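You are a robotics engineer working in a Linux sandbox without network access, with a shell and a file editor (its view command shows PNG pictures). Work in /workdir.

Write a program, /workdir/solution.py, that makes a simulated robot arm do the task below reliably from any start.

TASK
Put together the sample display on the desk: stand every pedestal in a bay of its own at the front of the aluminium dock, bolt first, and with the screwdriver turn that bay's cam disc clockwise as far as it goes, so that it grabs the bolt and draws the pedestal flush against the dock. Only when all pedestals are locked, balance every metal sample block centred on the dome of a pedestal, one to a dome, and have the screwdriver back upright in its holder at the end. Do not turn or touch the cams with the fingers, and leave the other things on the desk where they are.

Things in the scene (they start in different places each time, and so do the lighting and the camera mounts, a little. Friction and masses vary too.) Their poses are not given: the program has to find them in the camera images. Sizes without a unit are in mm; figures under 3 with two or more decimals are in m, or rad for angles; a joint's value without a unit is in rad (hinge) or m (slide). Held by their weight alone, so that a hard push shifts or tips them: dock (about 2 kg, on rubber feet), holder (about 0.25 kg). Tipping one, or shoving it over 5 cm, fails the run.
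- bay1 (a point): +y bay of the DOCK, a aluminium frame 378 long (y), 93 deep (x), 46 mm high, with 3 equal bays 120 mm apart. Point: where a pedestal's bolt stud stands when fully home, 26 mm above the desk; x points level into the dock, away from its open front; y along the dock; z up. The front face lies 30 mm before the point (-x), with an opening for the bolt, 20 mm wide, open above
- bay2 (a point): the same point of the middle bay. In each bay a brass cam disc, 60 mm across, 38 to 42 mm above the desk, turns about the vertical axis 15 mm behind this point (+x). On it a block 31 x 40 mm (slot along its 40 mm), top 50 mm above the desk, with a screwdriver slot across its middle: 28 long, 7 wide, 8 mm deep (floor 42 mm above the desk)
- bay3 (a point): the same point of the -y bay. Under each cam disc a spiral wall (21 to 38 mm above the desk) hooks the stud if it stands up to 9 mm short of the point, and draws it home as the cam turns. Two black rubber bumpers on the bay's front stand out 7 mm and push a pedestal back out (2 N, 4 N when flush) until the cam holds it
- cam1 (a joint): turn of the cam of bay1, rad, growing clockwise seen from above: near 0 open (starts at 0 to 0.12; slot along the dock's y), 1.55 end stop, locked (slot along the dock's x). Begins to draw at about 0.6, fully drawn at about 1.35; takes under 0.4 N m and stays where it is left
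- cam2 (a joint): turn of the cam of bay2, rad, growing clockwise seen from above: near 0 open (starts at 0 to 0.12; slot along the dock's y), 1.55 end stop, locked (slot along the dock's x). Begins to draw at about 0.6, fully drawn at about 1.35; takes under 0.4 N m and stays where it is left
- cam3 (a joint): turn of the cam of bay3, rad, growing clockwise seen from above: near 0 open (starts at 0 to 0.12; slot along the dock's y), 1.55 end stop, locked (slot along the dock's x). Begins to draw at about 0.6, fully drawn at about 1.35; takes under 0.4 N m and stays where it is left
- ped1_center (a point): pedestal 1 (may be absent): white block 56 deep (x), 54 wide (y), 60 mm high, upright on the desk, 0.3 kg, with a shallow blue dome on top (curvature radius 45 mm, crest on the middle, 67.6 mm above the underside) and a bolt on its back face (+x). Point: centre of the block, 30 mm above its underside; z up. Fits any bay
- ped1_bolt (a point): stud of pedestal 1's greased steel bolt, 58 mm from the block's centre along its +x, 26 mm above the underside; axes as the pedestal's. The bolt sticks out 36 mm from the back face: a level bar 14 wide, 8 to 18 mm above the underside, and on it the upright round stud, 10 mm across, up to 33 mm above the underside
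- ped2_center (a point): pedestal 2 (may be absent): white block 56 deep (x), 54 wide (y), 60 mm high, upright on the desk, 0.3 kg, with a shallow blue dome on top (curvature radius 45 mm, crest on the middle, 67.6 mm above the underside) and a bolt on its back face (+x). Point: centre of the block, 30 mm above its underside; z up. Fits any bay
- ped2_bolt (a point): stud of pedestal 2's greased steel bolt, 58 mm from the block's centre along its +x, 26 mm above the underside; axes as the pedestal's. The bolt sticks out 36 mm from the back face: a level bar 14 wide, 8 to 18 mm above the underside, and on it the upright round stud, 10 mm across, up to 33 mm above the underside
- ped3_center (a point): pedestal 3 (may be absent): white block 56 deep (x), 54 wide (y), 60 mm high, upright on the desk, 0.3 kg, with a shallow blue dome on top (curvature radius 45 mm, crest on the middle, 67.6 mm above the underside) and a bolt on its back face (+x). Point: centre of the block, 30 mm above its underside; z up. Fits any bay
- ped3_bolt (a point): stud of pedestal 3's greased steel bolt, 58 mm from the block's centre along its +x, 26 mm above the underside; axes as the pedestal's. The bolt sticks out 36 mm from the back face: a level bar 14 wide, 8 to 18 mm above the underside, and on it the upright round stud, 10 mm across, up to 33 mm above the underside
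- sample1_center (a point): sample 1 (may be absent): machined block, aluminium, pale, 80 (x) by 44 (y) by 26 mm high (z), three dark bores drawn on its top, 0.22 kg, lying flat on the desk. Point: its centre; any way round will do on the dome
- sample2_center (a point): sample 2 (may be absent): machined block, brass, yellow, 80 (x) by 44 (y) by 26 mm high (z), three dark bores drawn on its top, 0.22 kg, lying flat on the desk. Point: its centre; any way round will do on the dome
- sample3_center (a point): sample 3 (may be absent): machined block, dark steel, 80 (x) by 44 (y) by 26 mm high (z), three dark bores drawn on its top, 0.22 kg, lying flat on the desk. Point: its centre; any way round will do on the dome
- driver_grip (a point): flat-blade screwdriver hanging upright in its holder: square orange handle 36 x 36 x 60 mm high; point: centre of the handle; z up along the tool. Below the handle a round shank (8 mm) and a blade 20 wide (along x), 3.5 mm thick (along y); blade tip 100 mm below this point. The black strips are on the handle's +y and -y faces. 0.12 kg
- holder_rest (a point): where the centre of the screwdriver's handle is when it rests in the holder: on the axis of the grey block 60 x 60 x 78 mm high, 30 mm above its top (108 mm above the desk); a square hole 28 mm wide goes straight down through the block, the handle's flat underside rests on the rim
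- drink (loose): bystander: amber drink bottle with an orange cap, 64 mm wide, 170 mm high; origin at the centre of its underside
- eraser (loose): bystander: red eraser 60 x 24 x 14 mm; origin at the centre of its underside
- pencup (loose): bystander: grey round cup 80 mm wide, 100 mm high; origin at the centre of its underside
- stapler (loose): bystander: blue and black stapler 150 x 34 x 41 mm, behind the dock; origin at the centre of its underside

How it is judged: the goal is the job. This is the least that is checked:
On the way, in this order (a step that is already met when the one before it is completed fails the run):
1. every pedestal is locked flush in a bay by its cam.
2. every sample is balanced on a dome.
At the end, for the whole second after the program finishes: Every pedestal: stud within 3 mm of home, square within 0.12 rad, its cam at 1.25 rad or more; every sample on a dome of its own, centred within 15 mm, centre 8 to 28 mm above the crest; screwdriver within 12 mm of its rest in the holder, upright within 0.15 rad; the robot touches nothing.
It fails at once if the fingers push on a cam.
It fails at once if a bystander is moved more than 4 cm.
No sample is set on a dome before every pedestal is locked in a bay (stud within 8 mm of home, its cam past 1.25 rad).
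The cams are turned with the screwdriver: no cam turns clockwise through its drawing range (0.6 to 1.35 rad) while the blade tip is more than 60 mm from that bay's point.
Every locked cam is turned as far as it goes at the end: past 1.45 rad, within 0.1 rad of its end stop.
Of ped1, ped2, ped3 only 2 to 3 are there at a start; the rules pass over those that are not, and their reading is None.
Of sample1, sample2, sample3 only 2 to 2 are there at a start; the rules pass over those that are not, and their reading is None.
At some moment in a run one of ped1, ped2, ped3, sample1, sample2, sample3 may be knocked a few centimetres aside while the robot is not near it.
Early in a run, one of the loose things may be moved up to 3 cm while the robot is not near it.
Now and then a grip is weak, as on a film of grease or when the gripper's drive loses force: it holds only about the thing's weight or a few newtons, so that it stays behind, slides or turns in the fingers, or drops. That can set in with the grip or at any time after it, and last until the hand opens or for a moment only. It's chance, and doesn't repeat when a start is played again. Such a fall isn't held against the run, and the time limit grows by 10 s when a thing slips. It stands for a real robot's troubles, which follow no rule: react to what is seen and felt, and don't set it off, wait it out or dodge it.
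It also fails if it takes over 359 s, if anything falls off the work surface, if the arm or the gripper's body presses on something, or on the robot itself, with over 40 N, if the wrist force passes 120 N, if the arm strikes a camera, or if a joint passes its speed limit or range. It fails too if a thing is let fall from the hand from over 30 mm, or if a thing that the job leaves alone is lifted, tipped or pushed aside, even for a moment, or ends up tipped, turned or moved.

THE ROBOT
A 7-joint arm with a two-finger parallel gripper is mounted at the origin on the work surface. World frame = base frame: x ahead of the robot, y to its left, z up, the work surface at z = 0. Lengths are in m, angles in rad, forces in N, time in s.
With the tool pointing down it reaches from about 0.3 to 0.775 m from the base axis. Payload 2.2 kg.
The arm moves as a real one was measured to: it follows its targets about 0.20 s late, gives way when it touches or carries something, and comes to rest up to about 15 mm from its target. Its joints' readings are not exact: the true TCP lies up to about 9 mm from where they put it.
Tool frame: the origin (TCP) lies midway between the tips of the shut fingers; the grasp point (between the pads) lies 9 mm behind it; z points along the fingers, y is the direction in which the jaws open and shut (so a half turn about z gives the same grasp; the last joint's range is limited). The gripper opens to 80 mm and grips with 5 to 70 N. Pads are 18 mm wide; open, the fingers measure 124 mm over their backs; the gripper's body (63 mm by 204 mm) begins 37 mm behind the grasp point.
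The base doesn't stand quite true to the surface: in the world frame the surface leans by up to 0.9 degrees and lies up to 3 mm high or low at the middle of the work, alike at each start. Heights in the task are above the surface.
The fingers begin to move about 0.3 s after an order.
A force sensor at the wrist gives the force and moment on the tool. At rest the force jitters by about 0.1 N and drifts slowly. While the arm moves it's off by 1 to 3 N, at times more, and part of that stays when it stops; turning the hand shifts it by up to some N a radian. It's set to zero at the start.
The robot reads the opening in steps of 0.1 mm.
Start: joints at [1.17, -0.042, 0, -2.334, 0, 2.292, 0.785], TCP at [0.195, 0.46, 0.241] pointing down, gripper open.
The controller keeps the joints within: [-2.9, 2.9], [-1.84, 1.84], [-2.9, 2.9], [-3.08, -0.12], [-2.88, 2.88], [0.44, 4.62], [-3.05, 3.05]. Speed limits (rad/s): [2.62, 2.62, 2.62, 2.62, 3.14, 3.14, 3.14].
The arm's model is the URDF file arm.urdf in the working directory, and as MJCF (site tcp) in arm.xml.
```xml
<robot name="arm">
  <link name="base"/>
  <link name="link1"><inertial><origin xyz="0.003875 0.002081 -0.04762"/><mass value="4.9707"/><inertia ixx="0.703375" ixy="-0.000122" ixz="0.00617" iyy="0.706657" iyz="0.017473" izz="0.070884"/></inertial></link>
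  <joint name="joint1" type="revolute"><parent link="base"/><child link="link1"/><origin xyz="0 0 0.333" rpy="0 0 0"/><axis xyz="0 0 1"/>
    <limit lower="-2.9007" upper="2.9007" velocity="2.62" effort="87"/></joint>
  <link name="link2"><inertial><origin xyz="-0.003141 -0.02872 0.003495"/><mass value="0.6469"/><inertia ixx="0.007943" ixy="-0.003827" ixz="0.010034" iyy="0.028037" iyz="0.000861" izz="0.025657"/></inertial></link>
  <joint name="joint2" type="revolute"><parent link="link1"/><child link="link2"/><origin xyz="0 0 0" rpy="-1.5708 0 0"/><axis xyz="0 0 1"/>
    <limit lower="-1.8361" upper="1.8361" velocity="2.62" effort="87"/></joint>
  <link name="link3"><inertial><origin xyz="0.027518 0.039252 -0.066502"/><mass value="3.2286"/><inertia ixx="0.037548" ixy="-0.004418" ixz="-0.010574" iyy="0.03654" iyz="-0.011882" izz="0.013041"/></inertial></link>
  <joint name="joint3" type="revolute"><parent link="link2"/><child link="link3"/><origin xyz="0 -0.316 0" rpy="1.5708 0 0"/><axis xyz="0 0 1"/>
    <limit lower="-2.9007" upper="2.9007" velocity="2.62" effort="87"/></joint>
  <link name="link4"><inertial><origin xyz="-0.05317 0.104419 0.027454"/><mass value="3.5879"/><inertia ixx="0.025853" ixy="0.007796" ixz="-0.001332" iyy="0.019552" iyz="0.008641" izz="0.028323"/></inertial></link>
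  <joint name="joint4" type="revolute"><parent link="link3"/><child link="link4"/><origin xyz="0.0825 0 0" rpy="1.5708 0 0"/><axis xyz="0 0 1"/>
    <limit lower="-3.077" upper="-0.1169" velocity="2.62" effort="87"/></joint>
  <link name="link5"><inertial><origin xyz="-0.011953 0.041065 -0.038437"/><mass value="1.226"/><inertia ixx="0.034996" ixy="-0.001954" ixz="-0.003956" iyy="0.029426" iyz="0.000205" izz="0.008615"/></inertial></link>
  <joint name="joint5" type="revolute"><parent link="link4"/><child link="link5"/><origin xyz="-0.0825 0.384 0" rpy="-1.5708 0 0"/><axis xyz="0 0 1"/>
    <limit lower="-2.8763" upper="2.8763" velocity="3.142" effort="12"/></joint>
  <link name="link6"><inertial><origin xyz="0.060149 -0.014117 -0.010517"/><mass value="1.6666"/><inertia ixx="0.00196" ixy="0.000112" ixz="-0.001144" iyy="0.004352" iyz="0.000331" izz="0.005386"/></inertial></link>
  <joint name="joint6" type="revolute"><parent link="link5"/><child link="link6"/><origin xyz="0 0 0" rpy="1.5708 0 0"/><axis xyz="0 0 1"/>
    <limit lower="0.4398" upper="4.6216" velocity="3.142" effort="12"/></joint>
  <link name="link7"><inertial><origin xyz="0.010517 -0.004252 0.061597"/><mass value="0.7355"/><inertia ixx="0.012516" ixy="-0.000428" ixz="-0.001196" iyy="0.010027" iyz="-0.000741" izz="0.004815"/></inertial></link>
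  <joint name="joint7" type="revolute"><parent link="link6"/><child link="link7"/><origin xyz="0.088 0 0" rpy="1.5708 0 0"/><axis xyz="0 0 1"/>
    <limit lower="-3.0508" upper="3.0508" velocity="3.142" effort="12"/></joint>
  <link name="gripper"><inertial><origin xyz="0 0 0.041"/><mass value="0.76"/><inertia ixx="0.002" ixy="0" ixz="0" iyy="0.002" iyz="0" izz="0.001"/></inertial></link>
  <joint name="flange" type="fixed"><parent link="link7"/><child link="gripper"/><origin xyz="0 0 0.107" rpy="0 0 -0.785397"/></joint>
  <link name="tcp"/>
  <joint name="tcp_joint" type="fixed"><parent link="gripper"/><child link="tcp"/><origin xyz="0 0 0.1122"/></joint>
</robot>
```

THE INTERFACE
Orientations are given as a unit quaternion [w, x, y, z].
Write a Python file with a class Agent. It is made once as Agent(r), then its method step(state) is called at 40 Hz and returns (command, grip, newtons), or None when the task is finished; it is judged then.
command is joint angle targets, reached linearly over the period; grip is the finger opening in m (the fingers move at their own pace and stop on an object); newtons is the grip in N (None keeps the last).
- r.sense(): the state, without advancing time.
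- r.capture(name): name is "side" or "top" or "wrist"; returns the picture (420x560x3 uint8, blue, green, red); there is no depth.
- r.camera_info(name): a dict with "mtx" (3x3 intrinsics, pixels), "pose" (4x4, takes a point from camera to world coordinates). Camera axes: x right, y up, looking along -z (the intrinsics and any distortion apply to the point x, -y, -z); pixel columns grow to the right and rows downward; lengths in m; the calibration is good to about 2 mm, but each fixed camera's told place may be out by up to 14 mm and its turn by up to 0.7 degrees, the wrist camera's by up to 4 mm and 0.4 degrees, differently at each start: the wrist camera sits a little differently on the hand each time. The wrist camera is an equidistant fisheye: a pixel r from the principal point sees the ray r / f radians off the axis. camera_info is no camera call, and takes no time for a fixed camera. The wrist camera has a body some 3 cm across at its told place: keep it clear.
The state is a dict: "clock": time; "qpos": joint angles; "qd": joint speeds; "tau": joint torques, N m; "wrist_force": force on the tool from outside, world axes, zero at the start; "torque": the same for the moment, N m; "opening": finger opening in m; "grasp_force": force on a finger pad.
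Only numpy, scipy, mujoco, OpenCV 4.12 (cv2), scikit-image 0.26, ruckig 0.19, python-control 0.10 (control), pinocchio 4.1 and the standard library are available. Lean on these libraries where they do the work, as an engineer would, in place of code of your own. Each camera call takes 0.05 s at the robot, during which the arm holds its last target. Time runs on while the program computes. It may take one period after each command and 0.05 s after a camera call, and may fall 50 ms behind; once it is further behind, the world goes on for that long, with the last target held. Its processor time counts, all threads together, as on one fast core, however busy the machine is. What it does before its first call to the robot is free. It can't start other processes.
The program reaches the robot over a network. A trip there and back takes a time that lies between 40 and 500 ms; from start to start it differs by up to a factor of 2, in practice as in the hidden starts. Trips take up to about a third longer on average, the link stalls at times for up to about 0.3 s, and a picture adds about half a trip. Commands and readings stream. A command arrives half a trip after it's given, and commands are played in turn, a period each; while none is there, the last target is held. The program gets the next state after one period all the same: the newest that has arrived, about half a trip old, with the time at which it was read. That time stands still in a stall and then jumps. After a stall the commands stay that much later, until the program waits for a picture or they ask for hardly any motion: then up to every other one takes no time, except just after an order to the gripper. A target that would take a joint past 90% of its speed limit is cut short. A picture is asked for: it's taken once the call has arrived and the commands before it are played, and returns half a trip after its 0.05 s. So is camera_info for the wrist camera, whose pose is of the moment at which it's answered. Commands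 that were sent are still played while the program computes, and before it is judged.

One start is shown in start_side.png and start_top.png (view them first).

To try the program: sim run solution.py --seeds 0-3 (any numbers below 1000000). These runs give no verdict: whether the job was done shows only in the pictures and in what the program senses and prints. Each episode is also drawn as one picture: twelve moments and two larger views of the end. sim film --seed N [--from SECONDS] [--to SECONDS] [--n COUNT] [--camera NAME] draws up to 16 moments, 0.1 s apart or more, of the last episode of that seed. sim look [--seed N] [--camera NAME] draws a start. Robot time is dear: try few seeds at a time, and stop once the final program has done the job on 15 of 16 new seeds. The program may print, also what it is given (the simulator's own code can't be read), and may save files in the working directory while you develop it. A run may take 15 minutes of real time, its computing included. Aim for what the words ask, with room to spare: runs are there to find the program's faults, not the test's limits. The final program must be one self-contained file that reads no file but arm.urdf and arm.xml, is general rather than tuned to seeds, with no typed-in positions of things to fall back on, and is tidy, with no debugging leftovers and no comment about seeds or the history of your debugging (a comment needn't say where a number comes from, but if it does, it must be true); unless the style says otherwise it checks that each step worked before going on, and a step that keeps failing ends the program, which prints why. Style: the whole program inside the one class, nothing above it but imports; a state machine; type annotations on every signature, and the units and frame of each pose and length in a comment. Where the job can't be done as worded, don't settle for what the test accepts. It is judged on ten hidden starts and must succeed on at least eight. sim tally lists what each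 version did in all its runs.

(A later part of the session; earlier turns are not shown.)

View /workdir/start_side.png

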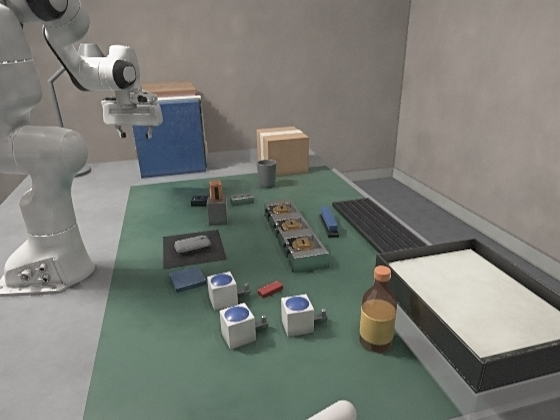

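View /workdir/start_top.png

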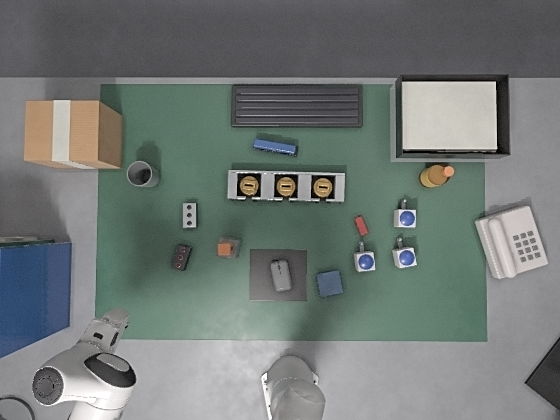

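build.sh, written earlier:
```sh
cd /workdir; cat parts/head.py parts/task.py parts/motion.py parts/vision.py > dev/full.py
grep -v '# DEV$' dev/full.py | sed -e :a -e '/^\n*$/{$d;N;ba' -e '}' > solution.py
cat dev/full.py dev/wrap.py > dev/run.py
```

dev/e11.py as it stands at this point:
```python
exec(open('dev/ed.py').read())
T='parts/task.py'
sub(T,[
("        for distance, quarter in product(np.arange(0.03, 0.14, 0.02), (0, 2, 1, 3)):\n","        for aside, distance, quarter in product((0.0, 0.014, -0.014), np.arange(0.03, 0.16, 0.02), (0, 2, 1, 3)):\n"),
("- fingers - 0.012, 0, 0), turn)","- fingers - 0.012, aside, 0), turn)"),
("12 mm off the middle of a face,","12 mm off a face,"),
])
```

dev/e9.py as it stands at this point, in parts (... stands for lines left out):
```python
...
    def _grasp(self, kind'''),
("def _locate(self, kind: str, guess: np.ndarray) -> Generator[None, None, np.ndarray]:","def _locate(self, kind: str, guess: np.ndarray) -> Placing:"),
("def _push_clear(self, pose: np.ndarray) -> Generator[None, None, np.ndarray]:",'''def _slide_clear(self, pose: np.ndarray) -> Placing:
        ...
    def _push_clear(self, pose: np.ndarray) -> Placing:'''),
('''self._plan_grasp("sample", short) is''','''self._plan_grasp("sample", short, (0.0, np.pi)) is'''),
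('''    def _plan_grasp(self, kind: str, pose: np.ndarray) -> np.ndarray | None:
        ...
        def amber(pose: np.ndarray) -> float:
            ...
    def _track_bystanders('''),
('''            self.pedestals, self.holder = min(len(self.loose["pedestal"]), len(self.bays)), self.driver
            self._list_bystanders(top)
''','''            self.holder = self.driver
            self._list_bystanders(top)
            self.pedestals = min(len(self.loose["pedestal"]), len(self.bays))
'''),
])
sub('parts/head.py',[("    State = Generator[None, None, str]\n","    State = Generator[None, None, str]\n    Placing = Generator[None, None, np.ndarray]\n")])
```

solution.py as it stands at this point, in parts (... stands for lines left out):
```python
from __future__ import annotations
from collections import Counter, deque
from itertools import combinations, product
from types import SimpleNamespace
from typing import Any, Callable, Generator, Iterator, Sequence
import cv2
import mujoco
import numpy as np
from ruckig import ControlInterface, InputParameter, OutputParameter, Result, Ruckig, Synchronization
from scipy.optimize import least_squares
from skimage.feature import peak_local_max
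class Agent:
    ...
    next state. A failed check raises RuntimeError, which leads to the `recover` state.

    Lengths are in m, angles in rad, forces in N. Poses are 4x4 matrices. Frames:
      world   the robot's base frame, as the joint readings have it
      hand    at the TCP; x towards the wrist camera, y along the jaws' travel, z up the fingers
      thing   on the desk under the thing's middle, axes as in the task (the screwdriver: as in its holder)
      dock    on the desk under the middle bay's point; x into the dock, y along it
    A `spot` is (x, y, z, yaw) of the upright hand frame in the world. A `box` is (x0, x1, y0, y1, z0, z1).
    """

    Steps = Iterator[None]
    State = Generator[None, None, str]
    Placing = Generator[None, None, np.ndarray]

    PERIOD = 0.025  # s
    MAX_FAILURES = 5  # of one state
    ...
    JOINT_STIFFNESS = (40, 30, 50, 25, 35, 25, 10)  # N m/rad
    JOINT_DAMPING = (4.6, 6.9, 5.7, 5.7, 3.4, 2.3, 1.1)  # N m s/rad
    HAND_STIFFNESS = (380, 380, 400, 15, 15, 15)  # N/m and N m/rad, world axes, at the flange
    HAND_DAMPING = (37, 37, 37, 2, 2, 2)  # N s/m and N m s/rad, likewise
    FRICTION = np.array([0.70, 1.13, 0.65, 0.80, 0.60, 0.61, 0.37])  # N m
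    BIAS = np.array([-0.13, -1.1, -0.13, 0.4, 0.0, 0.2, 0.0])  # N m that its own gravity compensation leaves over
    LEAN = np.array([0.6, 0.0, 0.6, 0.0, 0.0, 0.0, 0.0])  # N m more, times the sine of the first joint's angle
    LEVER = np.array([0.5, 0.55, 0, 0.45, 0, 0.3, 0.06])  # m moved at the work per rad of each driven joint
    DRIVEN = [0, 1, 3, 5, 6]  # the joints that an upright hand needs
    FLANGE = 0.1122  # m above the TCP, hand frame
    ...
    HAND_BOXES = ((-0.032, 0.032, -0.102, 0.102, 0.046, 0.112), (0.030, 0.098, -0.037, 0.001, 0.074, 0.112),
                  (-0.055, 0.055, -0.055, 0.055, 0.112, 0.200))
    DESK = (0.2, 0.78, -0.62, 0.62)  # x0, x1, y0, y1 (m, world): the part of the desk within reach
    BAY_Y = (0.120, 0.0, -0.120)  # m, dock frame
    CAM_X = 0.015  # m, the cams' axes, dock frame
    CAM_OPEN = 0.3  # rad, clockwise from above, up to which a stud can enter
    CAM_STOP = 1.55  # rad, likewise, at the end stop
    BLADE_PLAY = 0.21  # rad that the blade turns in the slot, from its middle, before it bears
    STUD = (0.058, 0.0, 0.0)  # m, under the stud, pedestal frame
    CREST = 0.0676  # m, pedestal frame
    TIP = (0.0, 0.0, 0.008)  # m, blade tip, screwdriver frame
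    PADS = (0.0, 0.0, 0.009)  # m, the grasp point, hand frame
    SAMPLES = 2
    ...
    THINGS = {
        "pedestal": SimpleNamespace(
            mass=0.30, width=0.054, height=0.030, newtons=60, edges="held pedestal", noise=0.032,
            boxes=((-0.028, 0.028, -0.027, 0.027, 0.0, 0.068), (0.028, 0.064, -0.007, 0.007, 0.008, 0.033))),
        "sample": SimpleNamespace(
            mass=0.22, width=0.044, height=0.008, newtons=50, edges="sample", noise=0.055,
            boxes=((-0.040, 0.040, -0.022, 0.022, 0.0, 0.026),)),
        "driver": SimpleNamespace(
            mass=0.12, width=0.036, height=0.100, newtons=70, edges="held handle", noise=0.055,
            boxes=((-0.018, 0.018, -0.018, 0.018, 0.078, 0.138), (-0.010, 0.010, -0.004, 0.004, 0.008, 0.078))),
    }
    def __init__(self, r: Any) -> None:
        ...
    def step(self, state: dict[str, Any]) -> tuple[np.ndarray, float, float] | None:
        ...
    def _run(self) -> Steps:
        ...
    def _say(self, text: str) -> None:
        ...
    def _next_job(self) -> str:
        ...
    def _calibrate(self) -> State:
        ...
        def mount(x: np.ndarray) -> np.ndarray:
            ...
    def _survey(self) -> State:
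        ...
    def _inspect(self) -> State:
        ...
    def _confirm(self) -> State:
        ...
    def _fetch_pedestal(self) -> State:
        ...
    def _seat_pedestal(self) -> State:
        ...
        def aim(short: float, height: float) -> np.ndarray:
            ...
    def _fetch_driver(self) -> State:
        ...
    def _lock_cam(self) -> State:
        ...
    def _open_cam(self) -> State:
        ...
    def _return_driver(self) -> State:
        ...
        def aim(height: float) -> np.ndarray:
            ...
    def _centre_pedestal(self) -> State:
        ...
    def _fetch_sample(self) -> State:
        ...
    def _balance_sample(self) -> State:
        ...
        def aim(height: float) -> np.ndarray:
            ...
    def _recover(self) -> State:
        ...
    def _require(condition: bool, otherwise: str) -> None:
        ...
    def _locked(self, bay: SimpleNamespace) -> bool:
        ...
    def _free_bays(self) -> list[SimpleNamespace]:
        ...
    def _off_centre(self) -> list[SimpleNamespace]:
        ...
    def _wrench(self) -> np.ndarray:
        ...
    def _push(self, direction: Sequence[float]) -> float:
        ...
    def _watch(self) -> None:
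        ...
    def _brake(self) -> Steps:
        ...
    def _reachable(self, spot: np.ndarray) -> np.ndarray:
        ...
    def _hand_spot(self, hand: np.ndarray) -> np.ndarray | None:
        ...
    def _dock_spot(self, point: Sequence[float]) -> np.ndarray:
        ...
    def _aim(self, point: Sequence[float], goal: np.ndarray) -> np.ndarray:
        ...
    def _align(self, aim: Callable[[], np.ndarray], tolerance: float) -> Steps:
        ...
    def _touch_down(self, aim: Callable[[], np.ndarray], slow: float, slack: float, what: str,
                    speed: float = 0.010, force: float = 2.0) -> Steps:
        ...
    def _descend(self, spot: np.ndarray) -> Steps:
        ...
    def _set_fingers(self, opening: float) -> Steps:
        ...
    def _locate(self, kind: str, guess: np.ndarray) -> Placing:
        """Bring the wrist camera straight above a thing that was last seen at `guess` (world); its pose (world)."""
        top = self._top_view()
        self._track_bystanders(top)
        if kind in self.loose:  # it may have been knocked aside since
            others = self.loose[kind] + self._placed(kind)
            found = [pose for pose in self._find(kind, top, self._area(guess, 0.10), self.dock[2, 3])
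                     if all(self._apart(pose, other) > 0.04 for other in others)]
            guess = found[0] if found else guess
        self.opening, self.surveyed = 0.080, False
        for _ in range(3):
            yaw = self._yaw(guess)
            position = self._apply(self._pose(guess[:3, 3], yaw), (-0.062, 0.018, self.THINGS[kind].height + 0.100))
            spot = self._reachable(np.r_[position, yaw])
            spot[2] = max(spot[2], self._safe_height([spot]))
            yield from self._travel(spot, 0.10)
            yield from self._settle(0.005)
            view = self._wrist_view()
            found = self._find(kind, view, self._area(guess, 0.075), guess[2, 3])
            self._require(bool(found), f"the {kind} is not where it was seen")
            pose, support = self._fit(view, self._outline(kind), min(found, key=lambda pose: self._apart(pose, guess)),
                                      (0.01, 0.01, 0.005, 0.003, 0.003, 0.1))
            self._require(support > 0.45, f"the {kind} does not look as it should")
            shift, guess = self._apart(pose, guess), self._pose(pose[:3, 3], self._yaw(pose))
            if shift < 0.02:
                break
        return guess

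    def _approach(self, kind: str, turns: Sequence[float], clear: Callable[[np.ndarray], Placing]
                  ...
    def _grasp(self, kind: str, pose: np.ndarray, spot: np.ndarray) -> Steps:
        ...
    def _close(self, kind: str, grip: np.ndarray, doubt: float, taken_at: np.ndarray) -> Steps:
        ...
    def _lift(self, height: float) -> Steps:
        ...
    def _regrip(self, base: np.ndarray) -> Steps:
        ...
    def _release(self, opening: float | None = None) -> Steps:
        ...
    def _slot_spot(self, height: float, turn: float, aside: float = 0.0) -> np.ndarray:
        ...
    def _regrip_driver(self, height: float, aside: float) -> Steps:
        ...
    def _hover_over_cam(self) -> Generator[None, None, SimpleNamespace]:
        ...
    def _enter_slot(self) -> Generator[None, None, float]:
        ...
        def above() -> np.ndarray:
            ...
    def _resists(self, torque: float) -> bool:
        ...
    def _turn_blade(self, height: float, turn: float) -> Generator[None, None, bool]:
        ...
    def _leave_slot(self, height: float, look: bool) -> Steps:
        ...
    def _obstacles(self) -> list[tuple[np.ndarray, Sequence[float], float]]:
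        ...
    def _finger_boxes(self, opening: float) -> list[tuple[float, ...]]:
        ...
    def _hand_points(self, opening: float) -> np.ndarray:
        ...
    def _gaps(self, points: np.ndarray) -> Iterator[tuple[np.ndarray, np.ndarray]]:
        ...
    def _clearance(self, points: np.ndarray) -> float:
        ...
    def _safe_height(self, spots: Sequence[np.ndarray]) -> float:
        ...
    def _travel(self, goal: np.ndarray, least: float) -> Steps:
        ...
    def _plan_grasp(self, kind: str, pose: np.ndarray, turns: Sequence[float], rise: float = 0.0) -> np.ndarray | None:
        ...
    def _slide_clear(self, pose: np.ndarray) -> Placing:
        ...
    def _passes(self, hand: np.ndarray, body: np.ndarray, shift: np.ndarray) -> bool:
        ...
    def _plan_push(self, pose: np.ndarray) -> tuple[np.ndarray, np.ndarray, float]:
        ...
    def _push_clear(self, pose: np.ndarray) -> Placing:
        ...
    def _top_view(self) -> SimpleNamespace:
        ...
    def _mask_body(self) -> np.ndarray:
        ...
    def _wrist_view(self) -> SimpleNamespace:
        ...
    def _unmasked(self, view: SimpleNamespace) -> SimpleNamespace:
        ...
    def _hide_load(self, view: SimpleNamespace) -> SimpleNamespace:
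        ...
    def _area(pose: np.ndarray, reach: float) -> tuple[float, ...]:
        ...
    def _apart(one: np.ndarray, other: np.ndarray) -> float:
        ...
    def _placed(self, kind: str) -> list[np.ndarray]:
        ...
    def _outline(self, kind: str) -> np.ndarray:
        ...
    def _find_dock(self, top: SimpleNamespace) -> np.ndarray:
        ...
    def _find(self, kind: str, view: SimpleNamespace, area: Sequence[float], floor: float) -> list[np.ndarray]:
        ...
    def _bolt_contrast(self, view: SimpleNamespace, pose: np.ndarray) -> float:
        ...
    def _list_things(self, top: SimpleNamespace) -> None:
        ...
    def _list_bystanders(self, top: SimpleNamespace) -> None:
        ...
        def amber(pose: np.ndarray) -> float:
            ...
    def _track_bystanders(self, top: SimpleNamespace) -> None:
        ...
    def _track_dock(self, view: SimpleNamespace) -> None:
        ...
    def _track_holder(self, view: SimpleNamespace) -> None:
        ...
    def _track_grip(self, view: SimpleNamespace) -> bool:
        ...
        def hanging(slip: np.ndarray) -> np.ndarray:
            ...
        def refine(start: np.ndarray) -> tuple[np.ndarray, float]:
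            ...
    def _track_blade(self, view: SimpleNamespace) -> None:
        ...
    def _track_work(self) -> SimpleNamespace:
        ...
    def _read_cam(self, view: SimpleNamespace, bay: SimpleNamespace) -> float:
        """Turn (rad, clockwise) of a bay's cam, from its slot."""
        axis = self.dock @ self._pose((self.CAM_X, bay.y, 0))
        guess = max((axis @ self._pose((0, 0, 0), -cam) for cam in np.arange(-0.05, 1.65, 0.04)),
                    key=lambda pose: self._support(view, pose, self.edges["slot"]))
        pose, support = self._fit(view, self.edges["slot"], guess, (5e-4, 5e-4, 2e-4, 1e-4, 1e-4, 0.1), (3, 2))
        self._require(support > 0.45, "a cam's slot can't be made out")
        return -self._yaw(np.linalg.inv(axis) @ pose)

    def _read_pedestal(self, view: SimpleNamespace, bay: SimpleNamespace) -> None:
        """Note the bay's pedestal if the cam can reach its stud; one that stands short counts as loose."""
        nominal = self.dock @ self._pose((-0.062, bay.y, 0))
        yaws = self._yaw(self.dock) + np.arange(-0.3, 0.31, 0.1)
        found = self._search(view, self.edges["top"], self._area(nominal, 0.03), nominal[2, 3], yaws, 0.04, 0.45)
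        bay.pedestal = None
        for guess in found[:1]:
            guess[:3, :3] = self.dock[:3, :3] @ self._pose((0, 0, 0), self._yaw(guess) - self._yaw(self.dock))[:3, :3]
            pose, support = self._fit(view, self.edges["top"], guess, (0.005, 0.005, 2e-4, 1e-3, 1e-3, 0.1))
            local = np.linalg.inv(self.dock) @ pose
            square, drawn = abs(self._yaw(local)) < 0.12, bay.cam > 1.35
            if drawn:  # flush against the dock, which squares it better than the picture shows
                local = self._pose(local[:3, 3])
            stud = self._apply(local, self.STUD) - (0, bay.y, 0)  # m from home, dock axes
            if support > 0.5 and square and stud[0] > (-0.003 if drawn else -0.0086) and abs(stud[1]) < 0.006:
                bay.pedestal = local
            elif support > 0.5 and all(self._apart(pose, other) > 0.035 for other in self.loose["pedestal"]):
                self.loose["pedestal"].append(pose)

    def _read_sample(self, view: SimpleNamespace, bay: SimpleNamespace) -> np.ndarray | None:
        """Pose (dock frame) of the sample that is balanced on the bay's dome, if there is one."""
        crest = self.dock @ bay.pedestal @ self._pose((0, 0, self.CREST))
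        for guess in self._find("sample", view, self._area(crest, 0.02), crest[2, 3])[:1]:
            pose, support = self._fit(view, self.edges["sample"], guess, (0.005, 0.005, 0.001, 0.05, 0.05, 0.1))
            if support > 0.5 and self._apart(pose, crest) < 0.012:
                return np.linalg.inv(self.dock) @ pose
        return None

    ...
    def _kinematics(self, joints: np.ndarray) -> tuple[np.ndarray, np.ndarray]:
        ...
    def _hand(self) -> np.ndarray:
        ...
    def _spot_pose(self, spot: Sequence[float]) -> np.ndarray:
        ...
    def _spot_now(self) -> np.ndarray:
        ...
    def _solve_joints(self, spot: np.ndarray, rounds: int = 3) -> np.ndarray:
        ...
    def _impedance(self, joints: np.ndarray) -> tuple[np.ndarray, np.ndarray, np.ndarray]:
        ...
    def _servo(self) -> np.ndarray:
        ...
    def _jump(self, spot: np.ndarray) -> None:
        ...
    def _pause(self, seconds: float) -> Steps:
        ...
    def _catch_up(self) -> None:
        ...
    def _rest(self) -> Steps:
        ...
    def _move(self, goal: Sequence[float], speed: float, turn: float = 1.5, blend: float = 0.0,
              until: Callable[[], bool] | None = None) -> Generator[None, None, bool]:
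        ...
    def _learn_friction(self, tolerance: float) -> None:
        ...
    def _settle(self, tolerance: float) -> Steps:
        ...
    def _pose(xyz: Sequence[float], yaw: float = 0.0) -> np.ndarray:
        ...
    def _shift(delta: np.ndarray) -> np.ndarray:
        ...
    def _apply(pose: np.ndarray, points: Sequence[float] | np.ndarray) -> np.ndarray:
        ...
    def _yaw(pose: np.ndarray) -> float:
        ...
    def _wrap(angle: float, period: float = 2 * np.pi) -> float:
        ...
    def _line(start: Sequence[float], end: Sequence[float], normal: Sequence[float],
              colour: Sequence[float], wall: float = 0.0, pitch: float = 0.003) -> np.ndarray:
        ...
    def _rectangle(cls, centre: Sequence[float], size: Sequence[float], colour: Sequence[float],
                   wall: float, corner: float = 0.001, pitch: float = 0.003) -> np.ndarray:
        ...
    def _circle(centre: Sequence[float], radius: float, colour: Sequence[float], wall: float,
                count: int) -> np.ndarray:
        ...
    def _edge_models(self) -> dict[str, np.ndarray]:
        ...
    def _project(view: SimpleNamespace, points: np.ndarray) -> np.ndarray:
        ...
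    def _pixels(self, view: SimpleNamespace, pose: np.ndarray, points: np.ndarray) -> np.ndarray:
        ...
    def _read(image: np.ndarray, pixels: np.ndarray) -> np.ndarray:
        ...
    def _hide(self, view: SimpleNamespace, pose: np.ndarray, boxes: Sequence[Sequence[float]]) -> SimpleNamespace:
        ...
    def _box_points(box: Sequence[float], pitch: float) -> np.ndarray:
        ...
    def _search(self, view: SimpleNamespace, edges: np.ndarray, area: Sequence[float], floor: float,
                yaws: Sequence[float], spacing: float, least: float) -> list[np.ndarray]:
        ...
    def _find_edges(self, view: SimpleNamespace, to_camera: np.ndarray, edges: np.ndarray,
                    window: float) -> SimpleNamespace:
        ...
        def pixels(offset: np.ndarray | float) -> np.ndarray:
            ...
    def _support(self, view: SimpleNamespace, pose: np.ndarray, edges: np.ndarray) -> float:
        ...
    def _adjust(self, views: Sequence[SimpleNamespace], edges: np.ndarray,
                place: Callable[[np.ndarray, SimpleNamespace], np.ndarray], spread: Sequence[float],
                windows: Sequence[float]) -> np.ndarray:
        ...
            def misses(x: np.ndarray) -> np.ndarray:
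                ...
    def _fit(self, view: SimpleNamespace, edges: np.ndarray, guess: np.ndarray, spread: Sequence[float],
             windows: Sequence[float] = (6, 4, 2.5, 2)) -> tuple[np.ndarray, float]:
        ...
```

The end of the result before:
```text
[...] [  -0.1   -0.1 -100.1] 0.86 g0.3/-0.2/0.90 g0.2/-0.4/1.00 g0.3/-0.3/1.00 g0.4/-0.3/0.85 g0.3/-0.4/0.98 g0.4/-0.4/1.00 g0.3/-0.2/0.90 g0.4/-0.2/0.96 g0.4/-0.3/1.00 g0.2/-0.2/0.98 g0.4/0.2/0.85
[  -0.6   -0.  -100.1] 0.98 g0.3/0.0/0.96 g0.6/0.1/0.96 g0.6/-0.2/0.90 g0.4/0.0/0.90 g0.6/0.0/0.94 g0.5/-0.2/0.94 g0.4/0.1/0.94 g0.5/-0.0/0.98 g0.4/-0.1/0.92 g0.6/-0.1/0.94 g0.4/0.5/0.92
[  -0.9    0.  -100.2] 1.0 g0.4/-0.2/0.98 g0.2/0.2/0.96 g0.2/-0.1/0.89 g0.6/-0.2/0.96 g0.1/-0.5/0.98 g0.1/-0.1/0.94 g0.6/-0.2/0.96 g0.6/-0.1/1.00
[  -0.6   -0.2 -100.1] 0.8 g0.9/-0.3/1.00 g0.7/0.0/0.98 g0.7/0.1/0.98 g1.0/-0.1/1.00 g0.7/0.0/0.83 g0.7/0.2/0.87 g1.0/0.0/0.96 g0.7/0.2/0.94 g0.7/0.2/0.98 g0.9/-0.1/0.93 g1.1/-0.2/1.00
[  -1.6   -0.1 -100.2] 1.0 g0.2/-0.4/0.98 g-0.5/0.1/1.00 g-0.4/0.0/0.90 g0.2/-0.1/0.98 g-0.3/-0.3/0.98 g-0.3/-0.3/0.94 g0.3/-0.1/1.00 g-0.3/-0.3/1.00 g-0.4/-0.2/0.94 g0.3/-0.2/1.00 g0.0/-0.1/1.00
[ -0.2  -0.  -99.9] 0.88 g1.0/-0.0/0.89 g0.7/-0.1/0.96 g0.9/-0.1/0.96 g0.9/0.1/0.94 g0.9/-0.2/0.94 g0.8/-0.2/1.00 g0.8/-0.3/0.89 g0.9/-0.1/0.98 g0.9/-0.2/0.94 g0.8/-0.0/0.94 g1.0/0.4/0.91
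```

```bash
cd /workdir; awk 'length>120{print FILENAME":"FNR": "$0}' solution.py; python -m pyflakes solution.py; grep -nE "DEV|dbg|self\.log|self\.show|seed" solution.py; python - <<'EOF'
import ast,re
s=open('solution.py').read(); t=ast.parse(s)
print([type(n).__name__ for n in t.body])
for n in ast.walk(t):
    if isinstance(n,ast.FunctionDef):
        if n.returns is None or any(a.annotation is None for a in n.args.args if a.arg not in('self','cls')): print('ann',n.name)
        if not ast.get_docstring(n): print('doc',n.name)
        if len(re.findall(r'\b'+n.name+r'\b',s))<2: print('unused',n.name)
for c in re.findall(r'^    ([A-Z_]+) =',s,re.M):
    if len(re.findall(r'\b'+c+r'\b',s))<2: print('unused',c)
EOF
sed -n 132,480p solution.py
```

```text
['ImportFrom', 'ImportFrom', 'ImportFrom', 'ImportFrom', 'ImportFrom', 'Import', 'Import', 'Import', 'ImportFrom', 'ImportFrom', 'ImportFrom', 'ClassDef']
unused __init__
unused step
            next(self.machine)
        except StopIteration:
            return None
        return self._servo(), self.opening, self.newtons

    # ------------------------------------------------------------------ state machine

    def _run(self) -> Steps:
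        """Run the states until the job is done or one of them keeps failing."""
        states = {"calibrate": self._calibrate, "survey": self._survey, "inspect": self._inspect,
                  "fetch pedestal": self._fetch_pedestal, "seat pedestal": self._seat_pedestal,
                  "fetch driver": self._fetch_driver, "lock cam": self._lock_cam, "open cam": self._open_cam,
                  "return driver": self._return_driver, "centre pedestal": self._centre_pedestal,
                  "fetch sample": self._fetch_sample, "balance sample": self._balance_sample,
                  "confirm": self._confirm, "recover": self._recover}
        failures: Counter[str] = Counter()
        name = "calibrate"
        while name != "done":
            self._say(name)
            try:
                name = yield from states[name]()
            except RuntimeError as error:
                failures[name] += 1
                self._say(f"{name} failed: {error}")
                yield from self._brake()
                if failures[name] >= self.MAX_FAILURES:
                    self._say(f"giving up: '{name}' failed {failures[name]} times, last because {error}")
                    return
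                name = "calibrate" if name == "calibrate" else "recover"
        self._say("done")

    def _say(self, text: str) -> None:
        """Print a line with the time."""
        print(f"{self.state['clock']:6.1f} s  {text}")

    def _next_job(self) -> str:
        """The state that the scene calls for."""
        filled = [bay for bay in self.bays if bay.pedestal is not None]
        topped = [bay for bay in filled if bay.sample is not None]
        missing = (len(filled) + len(self.loose["pedestal"]) < self.pedestals
                   or len(topped) + len(self.loose["sample"]) < self.SAMPLES)
        if missing and not self.surveyed:
            return "survey"
        if len(filled) < self.pedestals and self._free_bays():
            return "fetch pedestal"
        if sum(map(self._locked, filled)) < self.pedestals:
            return "fetch driver"
        if self._off_centre():
            return "centre pedestal"
        return "fetch sample" if len(topped) < self.SAMPLES else "confirm"

    def _calibrate(self) -> State:
        """Find the dock, and the wrist camera's true mount by turning the hand above it; then list the things."""
        yield from self._travel(self.park, 0.15)
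        yield from self._rest()
        top = self._top_view()
        seen_from_top = self._find_dock(top)
        views = []
        for turn in (1.4, 0.0, -1.4):
            yield from self._travel(np.r_[seen_from_top[:2, 3], 0.18, self._yaw(seen_from_top) + turn], 0.18)
            yield from self._settle(0.005)
            views.append(self._wrist_view())
        yaws = self._yaw(seen_from_top) + np.array([-0.02, 0.0, 0.02])
        area = self._area(seen_from_top, 0.045)
        fits = [self._fit(views[1], self.edges["dock"], guess, [0.01] * 3 + [0.02] * 3, (12, 8, 4, 2))
                for floor in (0.008, -0.004)  # m, world: heights to try for the desk
                for guess in self._search(views[1], self.edges["dock"], area, floor, yaws, 0.04, 0.15)[:1]]
        self._require(bool(fits), "the wrist camera does not see the dock")
        guess = max(fits, key=lambda fit: fit[1])[0]

        def mount(x: np.ndarray) -> np.ndarray:
            """The camera's pose (hand frame), shifted by x[6:9] (m, hand axes) and turned by x[9:] (rad)."""
            return self._pose(x[6:9]) @ self.mount @ self._shift(np.r_[0, 0, 0, x[9:]])

        x = self._adjust(views, self.edges["dock"],
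                         lambda x, view: np.linalg.inv(view.hand @ mount(x)) @ guess @ self._shift(x),
                         [0.01] * 3 + [0.02] * 3 + [0.003, 0.003, 0.001] + [0.004, 0.004, 0.001], (12, 8, 4, 2.5, 2))
        self.dock = guess @ self._shift(x)
        for view in views:
            view.pose = view.hand @ mount(x)
        self._require(min(self._support(view, self.dock, self.edges["dock"]) for view in views) > 0.6,
                      "the wrist camera's views of the dock disagree")
        self.mount = mount(x)
        self.body_mask = self._mask_body()
        offset = self.dock[:3, 3] - seen_from_top[:3, 3]
        self.top_offset += offset
        top.pose[:3, 3] += offset
        self._list_things(top)
        return self._next_job()

    def _survey(self) -> State:
        """Move aside and list anew what lies on the desk."""
        yield from self._travel(self.park, 0.15)
        yield from self._rest()
        self._list_things(self._top_view())
        return "inspect"

    def _inspect(self) -> State:
        """Look at the whole dock from above: cams, pedestals in the bays, samples on the domes."""
        yield from self._travel(self._dock_spot((-0.070, 0.018, 0.175)), 0.12)
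        yield from self._settle(0.005)
        view = self._wrist_view()
        self._track_dock(view)
        for bay in self.bays:
            bay.cam = self._read_cam(view, bay)
            bay.sample = self._read_sample(view, bay) if self._locked(bay) else None
            if bay.sample is None:
                self._read_pedestal(view, bay)
        for kind, poses in self.loose.items():
            self.loose[kind] = [pose for pose in poses
                                if all(self._apart(pose, other) > 0.035 for other in self._placed(kind))]
        return self._next_job()

    def _confirm(self) -> State:
        """Give the samples time to roll off if they are going to, and look again."""
        yield from self._pause(2.0)
        job = yield from self._inspect()
        if job != "confirm":
            return job
        for number, bay in enumerate(self.bays, 1):
            if bay.pedestal is not None:
                miss = self._apply(bay.pedestal, self.STUD)[:2] - (0, bay.y)  # m, dock axes
                sample = "none" if bay.sample is None else f"{self._apart(bay.sample, bay.pedestal) * 1000:.1f} mm off"
                self._say(f"bay {number}: stud {np.linalg.norm(miss) * 1000:.1f} mm from home, "
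                          f"cam {bay.cam:.2f} rad, sample {sample}")
        return "done"

    def _fetch_pedestal(self) -> State:
        """Pick up the loose pedestal that is nearest the dock, and choose its bay."""
        self._require(bool(self.loose["pedestal"]), "a pedestal is neither in a bay nor standing on the desk")
        self.loose["pedestal"].sort(key=lambda pose: self._apart(pose, self.dock))
        pose, spot = yield from self._approach("pedestal", (0.0,), self._slide_clear)
        stud = self._apply(np.linalg.inv(self.dock) @ pose, self.STUD)  # m, dock frame
        free = self._free_bays()
        wanted = self.pedestals - sum(bay.pedestal is not None for bay in self.bays)
        entered = [bay for bay in free if abs(stud[1] - bay.y) < 0.015 and -0.025 < stud[0] < 0.01]
        # Of the bays farthest from the holder, the one farthest from the pedestal is filled first.
        roomy = sorted(free, key=lambda bay: -self._apart(self.dock @ self._pose((0, bay.y, 0)), self.holder))
        self.bay = entered[0] if entered else max(roomy[:wanted], key=lambda bay: abs(stud[1] - bay.y))
        yield from self._grasp("pedestal", pose, spot)
        if entered:  # the stud is under the cam disc: it has to come out level
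            yield from self._move(self.spot + (0, 0, 0.001, 0), 0.02)
            yield from self._move(self.spot - np.r_[(stud[0] + 0.026) * self.dock[:3, 0], 0], 0.02)
        yield from self._lift(0.012)
        return "seat pedestal"

    def _seat_pedestal(self) -> State:
        """Lower the bolt into the bay's opening, slide the stud under the cam and let go."""
        def aim(short: float, height: float) -> np.ndarray:
            """Spot with the stud `short` of home and the underside at `height` (m, dock frame)."""
            return self._aim(self.STUD, self.dock @ self._pose((-short, self.bay.y, height)))

        entry = 0.027  # m short of home: between the front wall's face and the cam disc
        yield from self._travel(aim(entry, 0.050), self.dock[2, 3] + 0.108)
        yield from self._settle(0.002)
        self._track_work()
        yield from self._align(lambda: aim(entry, 0.046), 0.0007)
        yield from self._touch_down(lambda: aim(entry, 0.0), 0.006, 0.006, "the desk in front of the bay")
        yield from self._move(self.spot + (0, 0, 0.0015, 0), 0.02)
        yield from self._settle(0.001)
        self._track_work()
        # Let go when the bumpers are barely pressed: from deeper they would throw the pedestal back out of reach.
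        slide = np.r_[(aim(0.0058, 0.0) - aim(entry, 0.0))[:3], 0]
        start = aim(entry, 0.0)
        start[2] = self.spot[2]
        yield from self._move(start, 0.02)
        blocked = yield from self._move(start + slide, 0.02, until=lambda: self._push(self.dock[:3, 0]) > 7.0)
        yield from self._rest()
        self._require(not blocked, "the bolt does not slide into the bay")
        yield from self._move(self.spot - (0, 0, 0.008, 0), 0.008, until=lambda: self._push((0, 0, -1)) > 1.5)
        yield from self._release()
        self.bay.pedestal = self._pose((-0.064, self.bay.y, 0))
        job = yield from self._inspect()
        self._require(self.bay.pedestal is not None, "the pedestal does not stand within the cam's reach")
        return job

    def _fetch_driver(self) -> State:
        """Take the screwdriver out of its holder by the faces with the black strips."""
        self._require(self.driver is not None, "the screwdriver is not in its holder")
        self.holder = pose = yield from self._locate("driver", self.driver)
        for _ in range(2):
            spot = self._reachable(np.r_[pose[:2, 3], pose[2, 3] + self.THINGS["driver"].height, self._yaw(pose)])
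            yield from self._travel(spot + (0, 0, 0.060, 0), 0.12)
            yield from self._rest()
            front = self._wrist_view()
            face = self._pixels(front, pose, self._box_points((0.018, 0.018, -0.003, 0.003, 0.10, 0.12), 0.002))
            colour = self._read(front.image, face[None]).mean((0, 1))
            if colour[2] > 1.5 * colour[0]:
                break
            pose = pose @ self._pose((0, 0, 0), np.pi / 2)
        self.driver = None
        yield from self._grasp("driver", pose, spot)
        yield from self._lift(0.020)
        yield from self._move(self.spot + (0, 0, 0.065, 0), 0.15, blend=0.2)
        return "lock cam"

    def _lock_cam(self) -> State:
        """Put the blade in the slot of the next open cam that has a pedestal, and turn it to its stop."""
        todo = [bay for bay in self.bays if bay.pedestal is not None and not self._locked(bay)]
        if not todo:
            usable = len(self._free_bays()) + sum(map(self._locked, self.bays))
            return "open cam" if usable < self.pedestals else "return driver"
        self.bay = bay = todo[-1]
        view = yield from self._hover_over_cam()
        if self._fit(view, self.edges["top"], self.dock @ bay.pedestal, [0.001] * 3 + [0.005] * 3, (4, 2))[1] < 0.4:
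            self._say("a pedestal has left its bay")
            bay.pedestal = None
            return "lock cam"
        height = yield from self._enter_slot()
        end = self.CAM_STOP + self.BLADE_PLAY  # rad, the blade's turn at the stop
        if not (yield from self._turn_blade(height, end - 0.04)):
            yield from self._move(self._slot_spot(height, end + 0.22), 0.02, turn=0.12,
                                  until=lambda: self._resists(0.42))
        turned = np.pi / 2 + self._yaw(self.dock) - self._yaw(self._hand())
        at_stop = self._wrench()[5] > 0.35 and turned > end - 0.05
        bay.cam = self.CAM_STOP if at_stop else float(np.clip(turned - self.BLADE_PLAY - 0.1, bay.cam, 1.4))
        yield from self._leave_slot(height, look=not at_stop)
        self._require(self._locked(bay), f"the cam has only turned to {bay.cam:.2f} rad")
        return "lock cam"

    def _open_cam(self) -> State:
        """Turn back a cam that is shut on an empty bay, so that the bay can be used."""
        self.bay = bay = next(bay for bay in self.bays if bay.pedestal is None and bay.cam >= self.CAM_OPEN)
        yield from self._hover_over_cam()
        height = yield from self._enter_slot()
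        yield from self._turn_blade(height, 0.05 - self.BLADE_PLAY)
        yield from self._rest()
        bay.cam = np.pi / 2 + self._yaw(self.dock) - self._yaw(self._hand()) + self.BLADE_PLAY
        yield from self._leave_slot(height, look=True)
        self._require(bay.cam < self.CAM_OPEN, f"the cam has only turned back to {bay.cam:.2f} rad")
        return "lock cam"

    def _return_driver(self) -> State:
        """Hang the screwdriver back in its holder and check that it rests there."""
        def aim(height: float) -> np.ndarray:
            """Spot that has the blade square on the holder's axis, tip at `height` (m, holder frame)."""
            return self._aim(self.TIP, self.holder @ self._pose((0, 0, height)))

        yield from self._travel(aim(0.095), 0.0)
        yield from self._settle(0.002)
        view = self._wrist_view()
        self._track_grip(view)
        self._track_holder(self._hide_load(view))
        yield from self._align(lambda: aim(0.088), 0.001)
        yield from self._touch_down(lambda: aim(self.TIP[2]), 0.008, 0.008, "the holder's rim")
        yield from self._release()
        self.driver = self.holder
        yield from self._move(self.spot + (0, 0, 0.070, 0), 0.15)
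        yield from self._rest()
        pose, support = self._fit(self._wrist_view(), self.edges["handle"], self.holder,
                                  (0.004, 0.004, 0.002, 0.005, 0.005, 0.1))
        self._require(support > 0.5 and self._apart(pose, self.holder) < 0.006, "the screwdriver is not in its rest")
        turned = [bay for bay in self.bays if self._locked(bay)]
        job = yield from self._inspect()
        self._require(all(map(self._locked, turned)), "a cam has not locked its pedestal")
        return job

    def _centre_pedestal(self) -> State:
        """Slide a locked pedestal, which the cam's spiral has dragged aside, back to the middle of its bay.

        A steady push would have it break free and overshoot, so it is moved in short taps.
        """
        bay = self._off_centre()[0]
        spot = self._dock_spot(self._apply(bay.pedestal, (0, 0, self.THINGS["pedestal"].height)))
        self.opening = 0.072
        yield from self._travel(spot + (0, 0, 0.050, 0), 0.0)
        yield from self._settle(0.002)
        yield from self._descend(spot)
        self.newtons = 40.0
        yield from self._set_fingers(0.0)
        force, before = 10.0, np.inf  # N, m
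        for _ in range(10):
            view = self._wrist_view()
            self._jump(self._spot_now())
            self._track_dock(view)
            aside = (np.linalg.inv(self.dock) @ view.hand)[1, 3] - bay.y  # m, dock frame
            if abs(aside) < 0.0013:
                break
            if abs(aside - before) < 0.0005:
                force = min(force + 3.0, 22.0)
            elif aside * before < 0 and np.isfinite(before):
                force -= 2.0
            self.shove, before = -np.sign(aside) * force * self.dock[:3, 1], aside
            yield from self._pause(0.05)
            self.shove = np.zeros(3)
            yield from self._rest()
        yield from self._release(0.072)
        bay.pedestal[1, 3], bay.slack = bay.y, 0.0022
        if self._off_centre():
            return "centre pedestal"
        job = yield from self._inspect()
        self._require(not self._off_centre(), "a pedestal still stands aside in its bay")
        return job

    def _fetch_sample(self) -> State:
        """Pick up the loose sample that is farthest from the holder."""
        self._require(bool(self.loose["sample"]), "a sample is neither on a dome nor lying on the desk")
        self.loose["sample"].sort(key=lambda pose: -self._apart(pose, self.holder))
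        pose, spot = yield from self._approach("sample", (0.0, np.pi), self._push_clear)
        yield from self._grasp("sample", pose, spot)
        yield from self._lift(0.010)
        return "balance sample"

    def _balance_sample(self) -> State:
        """Set the sample's middle on the crest of a free dome, gently, and let go."""
        free = [bay for bay in self.bays if bay.pedestal is not None and bay.sample is None]
        bay = max(free, key=lambda bay: self._apart(self.dock @ bay.pedestal, self.holder))

        def aim(height: float) -> np.ndarray:
            """Spot that has the middle of the sample's underside `height` (m) above the crest."""
            return self._aim((0, 0, 0), self.dock @ self._pose(self._apply(bay.pedestal, (0, 0, self.CREST + height))))

        yield from self._travel(aim(0.015), 0.08)
        yield from self._settle(0.002)
        self._track_work()
        yield from self._align(lambda: aim(0.007), 0.0005)
        yield from self._touch_down(lambda: aim(0.0), 0.007, 0.006, "the dome", 0.006, 1.0)
        yield from self._release()
        bay.sample = bay.pedestal @ self._pose((0, 0, self.CREST))
        yield from self._move(self.spot + (0, 0, 0.030, 0), 0.05, blend=0.3)
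        job = yield from self._inspect()
        self._require(bay.sample is not None, "the sample has not stayed on the dome")
        return job

    def _recover(self) -> State:
        """Get the hand free, emptying it in a safe place if need be, and take stock."""
        if self.held is not None and self.state["opening"] > self.held.width - 0.006:
            if self.held.kind == "driver":
                yield from self._move(self.spot + (0, 0, 0.015, 0), 0.03)
                return "return driver" if self.held.askew else "lock cam"
            yield from self._travel(self.held.taken_at + (0, 0, 0.030, 0), 0.08)
            yield from self._rest()
            yield from self._move(self.held.taken_at - (0, 0, 0.010, 0), 0.02,
                                  until=lambda: self._push((0, 0, -1)) > 5.0)
        yield from self._release(0.080)
        yield from self._move(self.spot + (0, 0, 0.060, 0), 0.1)
        return "survey"

    # ------------------------------------------------------------------ checks

    @staticmethod
    def _require(condition: bool, otherwise: str) -> None:
        """Fail the present state, with a reason, unless the condition holds."""
        if not condition:
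            raise RuntimeError(otherwise)

    def _locked(self, bay: SimpleNamespace) -> bool:
        """Whether the bay has a pedestal and its cam is at the stop."""
        return bay.pedestal is not None and bay.cam > self.CAM_STOP - 0.06
```

```bash
cd /workdir; python - <<'EOF'
exec(open('dev/ed.py').read())
T='parts/task.py'
sub(T,[('''        yield from self._rest()
        self._require(not blocked, "the bolt does not slide into the bay")
''','''        if blocked:  # the stud may be under the cam disc: it has to come out level
            yield from self._move(start, 0.02)
        yield from self._rest()
        self._require(not blocked, "the bolt does not slide into the bay")
'''),
('''            return job
        for number''','''            return job
        self._require(self.driver is not None, "the screwdriver is not in its holder")
        for number'''),
("        self.bay.pedestal = self._pose((-0.064, self.bay.y, 0))\n","        self.bay.pedestal = self._pose((-0.064, self.bay.y, 0))  # m, dock frame: against the bumpers\n"),
("        yield from self._travel(self._dock_spot((-0.070, 0.018, 0.175)), 0.12)\n","        yield from self._travel(self._dock_spot((-0.070, 0.018, 0.175)), 0.12)  # m, dock frame: camera over the middle\n"),
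("        for turn in (1.4, 0.0, -1.4):\n","        for turn in (1.4, 0.0, -1.4):  # rad, with the TCP 0.18 m high (world)\n"),
("        slide = np.r_[(aim(0.0058, 0.0) - aim(entry, 0.0))[:3], 0]\n","        slide = np.r_[(aim(0.0058, 0.0) - aim(entry, 0.0))[:3], 0]  # m, world axes\n"),
("""            face = self._pixels(front, pose, self._box_points((0.018, 0.018, -0.003, 0.003, 0.10, 0.12), 0.002))
            colour = self._read(front.image, face[None]).mean((0, 1))
            if colour[2] > 1.5 * colour[0]:
""","""            face = self._box_points((0.018, 0.018, -0.003, 0.003, 0.10, 0.12), 0.002)  # m, thing's frame
            blue, _, red = self._read(front.image, self._pixels(front, pose, face)[None]).mean((0, 1))
            if red > 1.5 * blue:  # the camera sees a plain orange face, so the strips face the jaws
"""),
("        nominal = self.dock @ self._pose((-0.062, bay.y, 0))\n","        nominal = self.dock @ self._pose((-0.062, bay.y, 0))  # pose, world\n"),
("        axis = self.dock @ self._pose((self.CAM_X, bay.y, 0))\n","        axis = self.dock @ self._pose((self.CAM_X, bay.y, 0))  # pose, world\n"),
("        crest = self.dock @ bay.pedestal @ self._pose((0, 0, self.CREST))\n","        crest = self.dock @ bay.pedestal @ self._pose((0, 0, self.CREST))  # pose, world\n"),
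("            local = np.linalg.inv(self.dock) @ pose\n","            local = np.linalg.inv(self.dock) @ pose  # pose, dock frame\n"),
("""            position = self._apply(self._pose(guess[:3, 3], yaw), (-0.062, 0.018, self.THINGS[kind].height + 0.100))
            spot = self._reachable(np.r_[position, yaw])
""","""            lookout = (-0.062, 0.018, self.THINGS[kind].height + 0.100)  # m, thing's frame: the TCP
            spot = self._reachable(np.r_[self._apply(self._pose(guess[:3, 3], yaw), lookout), yaw])
"""),
])
sub('parts/head.py',[('''    A `spot` is (x, y, z, yaw) of the upright hand frame in the world. A `box` is (x0, x1, y0, y1, z0, z1).
''','''    A `spot` is (x, y, z, yaw) of the upright hand frame in the world, and what is added to one is in world axes.
    A `box` is (x0, x1, y0, y1, z0, z1).
''')])
EOF
sh build.sh; awk 'length>120{print FILENAME":"FNR": "$0}' solution.py; python -m pyflakes solution.py; md5sum solution.py
cat > dev/go.sh <<'EOF'
cd /workdir; sim run solution.py --seeds $1 > out_$1.txt 2>&1
grep -vE "s  (calibrate|fetch pedestal|seat pedestal|inspect|fetch driver|lock cam|return driver|centre pedestal|fetch sample|balance sample|confirm|recover)$|printed:" out_$1.txt
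EOF
sh dev/go.sh 200-203
```

```text
06c92b32bf6ea5d29e44a0008e03295a  solution.py
seed 200: ran (161.62 s, 6.52 s of it while the program computed)
  peaks (forces smoothed over 0.04 s; joint_speed as a share of its limit): {'wrist_N': 6.14, 'joint_speed': 0.66}
     159.9 s  bay 2: stud 0.3 mm from home, cam 1.54 rad, sample 2.7 mm off
     159.9 s  bay 3: stud 1.3 mm from home, cam 1.54 rad, sample 2.4 mm off
     159.9 s  done
seed 201: ran (228.7 s, 7.87 s of it while the program computed)
  peaks (forces smoothed over 0.04 s; joint_speed as a share of its limit): {'wrist_N': 5.4, 'joint_speed': 0.68}
      42.7 s  the pedestal has slipped in the fingers
      42.7 s  gripping the pedestal anew
     186.6 s  the sample has slipped in the fingers
     186.6 s  gripping the sample anew
     226.7 s  bay 1: stud 1.1 mm from home, cam 1.55 rad, sample none
     226.7 s  bay 2: stud 0.8 mm from home, cam 1.55 rad, sample 0.9 mm off
     226.7 s  bay 3: stud 0.4 mm from home, cam 1.54 rad, sample 0.5 mm off
     226.7 s  done
seed 202: ran (208.67 s, 7.64 s of it while the program computed)
  peaks (forces smoothed over 0.04 s; joint_speed as a share of its limit): {'wrist_N': 5.48, 'joint_speed': 0.67}
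     206.8 s  bay 1: stud 1.1 mm from home, cam 1.55 rad, sample none
     206.8 s  bay 2: stud 0.2 mm from home, cam 1.55 rad, sample 1.7 mm off
     206.8 s  bay 3: stud 2.0 mm from home, cam 1.54 rad, sample 2.1 mm off
     206.8 s  done
seed 203: ran (217.37 s, 7.62 s of it while the program computed)
  peaks (forces smoothed over 0.04 s; joint_speed as a share of its limit): {'wrist_N': 8.64, 'joint_speed': 0.58}
     215.5 s  bay 1: stud 1.7 mm from home, cam 1.55 rad, sample none
     215.5 s  bay 2: stud 1.1 mm from home, cam 1.55 rad, sample 1.2 mm off
     215.5 s  bay 3: stud 1.5 mm from home, cam 1.54 rad, sample 2.0 mm off
     215.5 s  done
seed 200 drawn, picture: /workdir/pics/film_33_200.png
seed 201 drawn, picture: /workdir/pics/film_33_201.png
seed 202 drawn, picture: /workdir/pics/film_33_202.png
seed 203 drawn, picture: /workdir/pics/film_33_203.png
4 run
```

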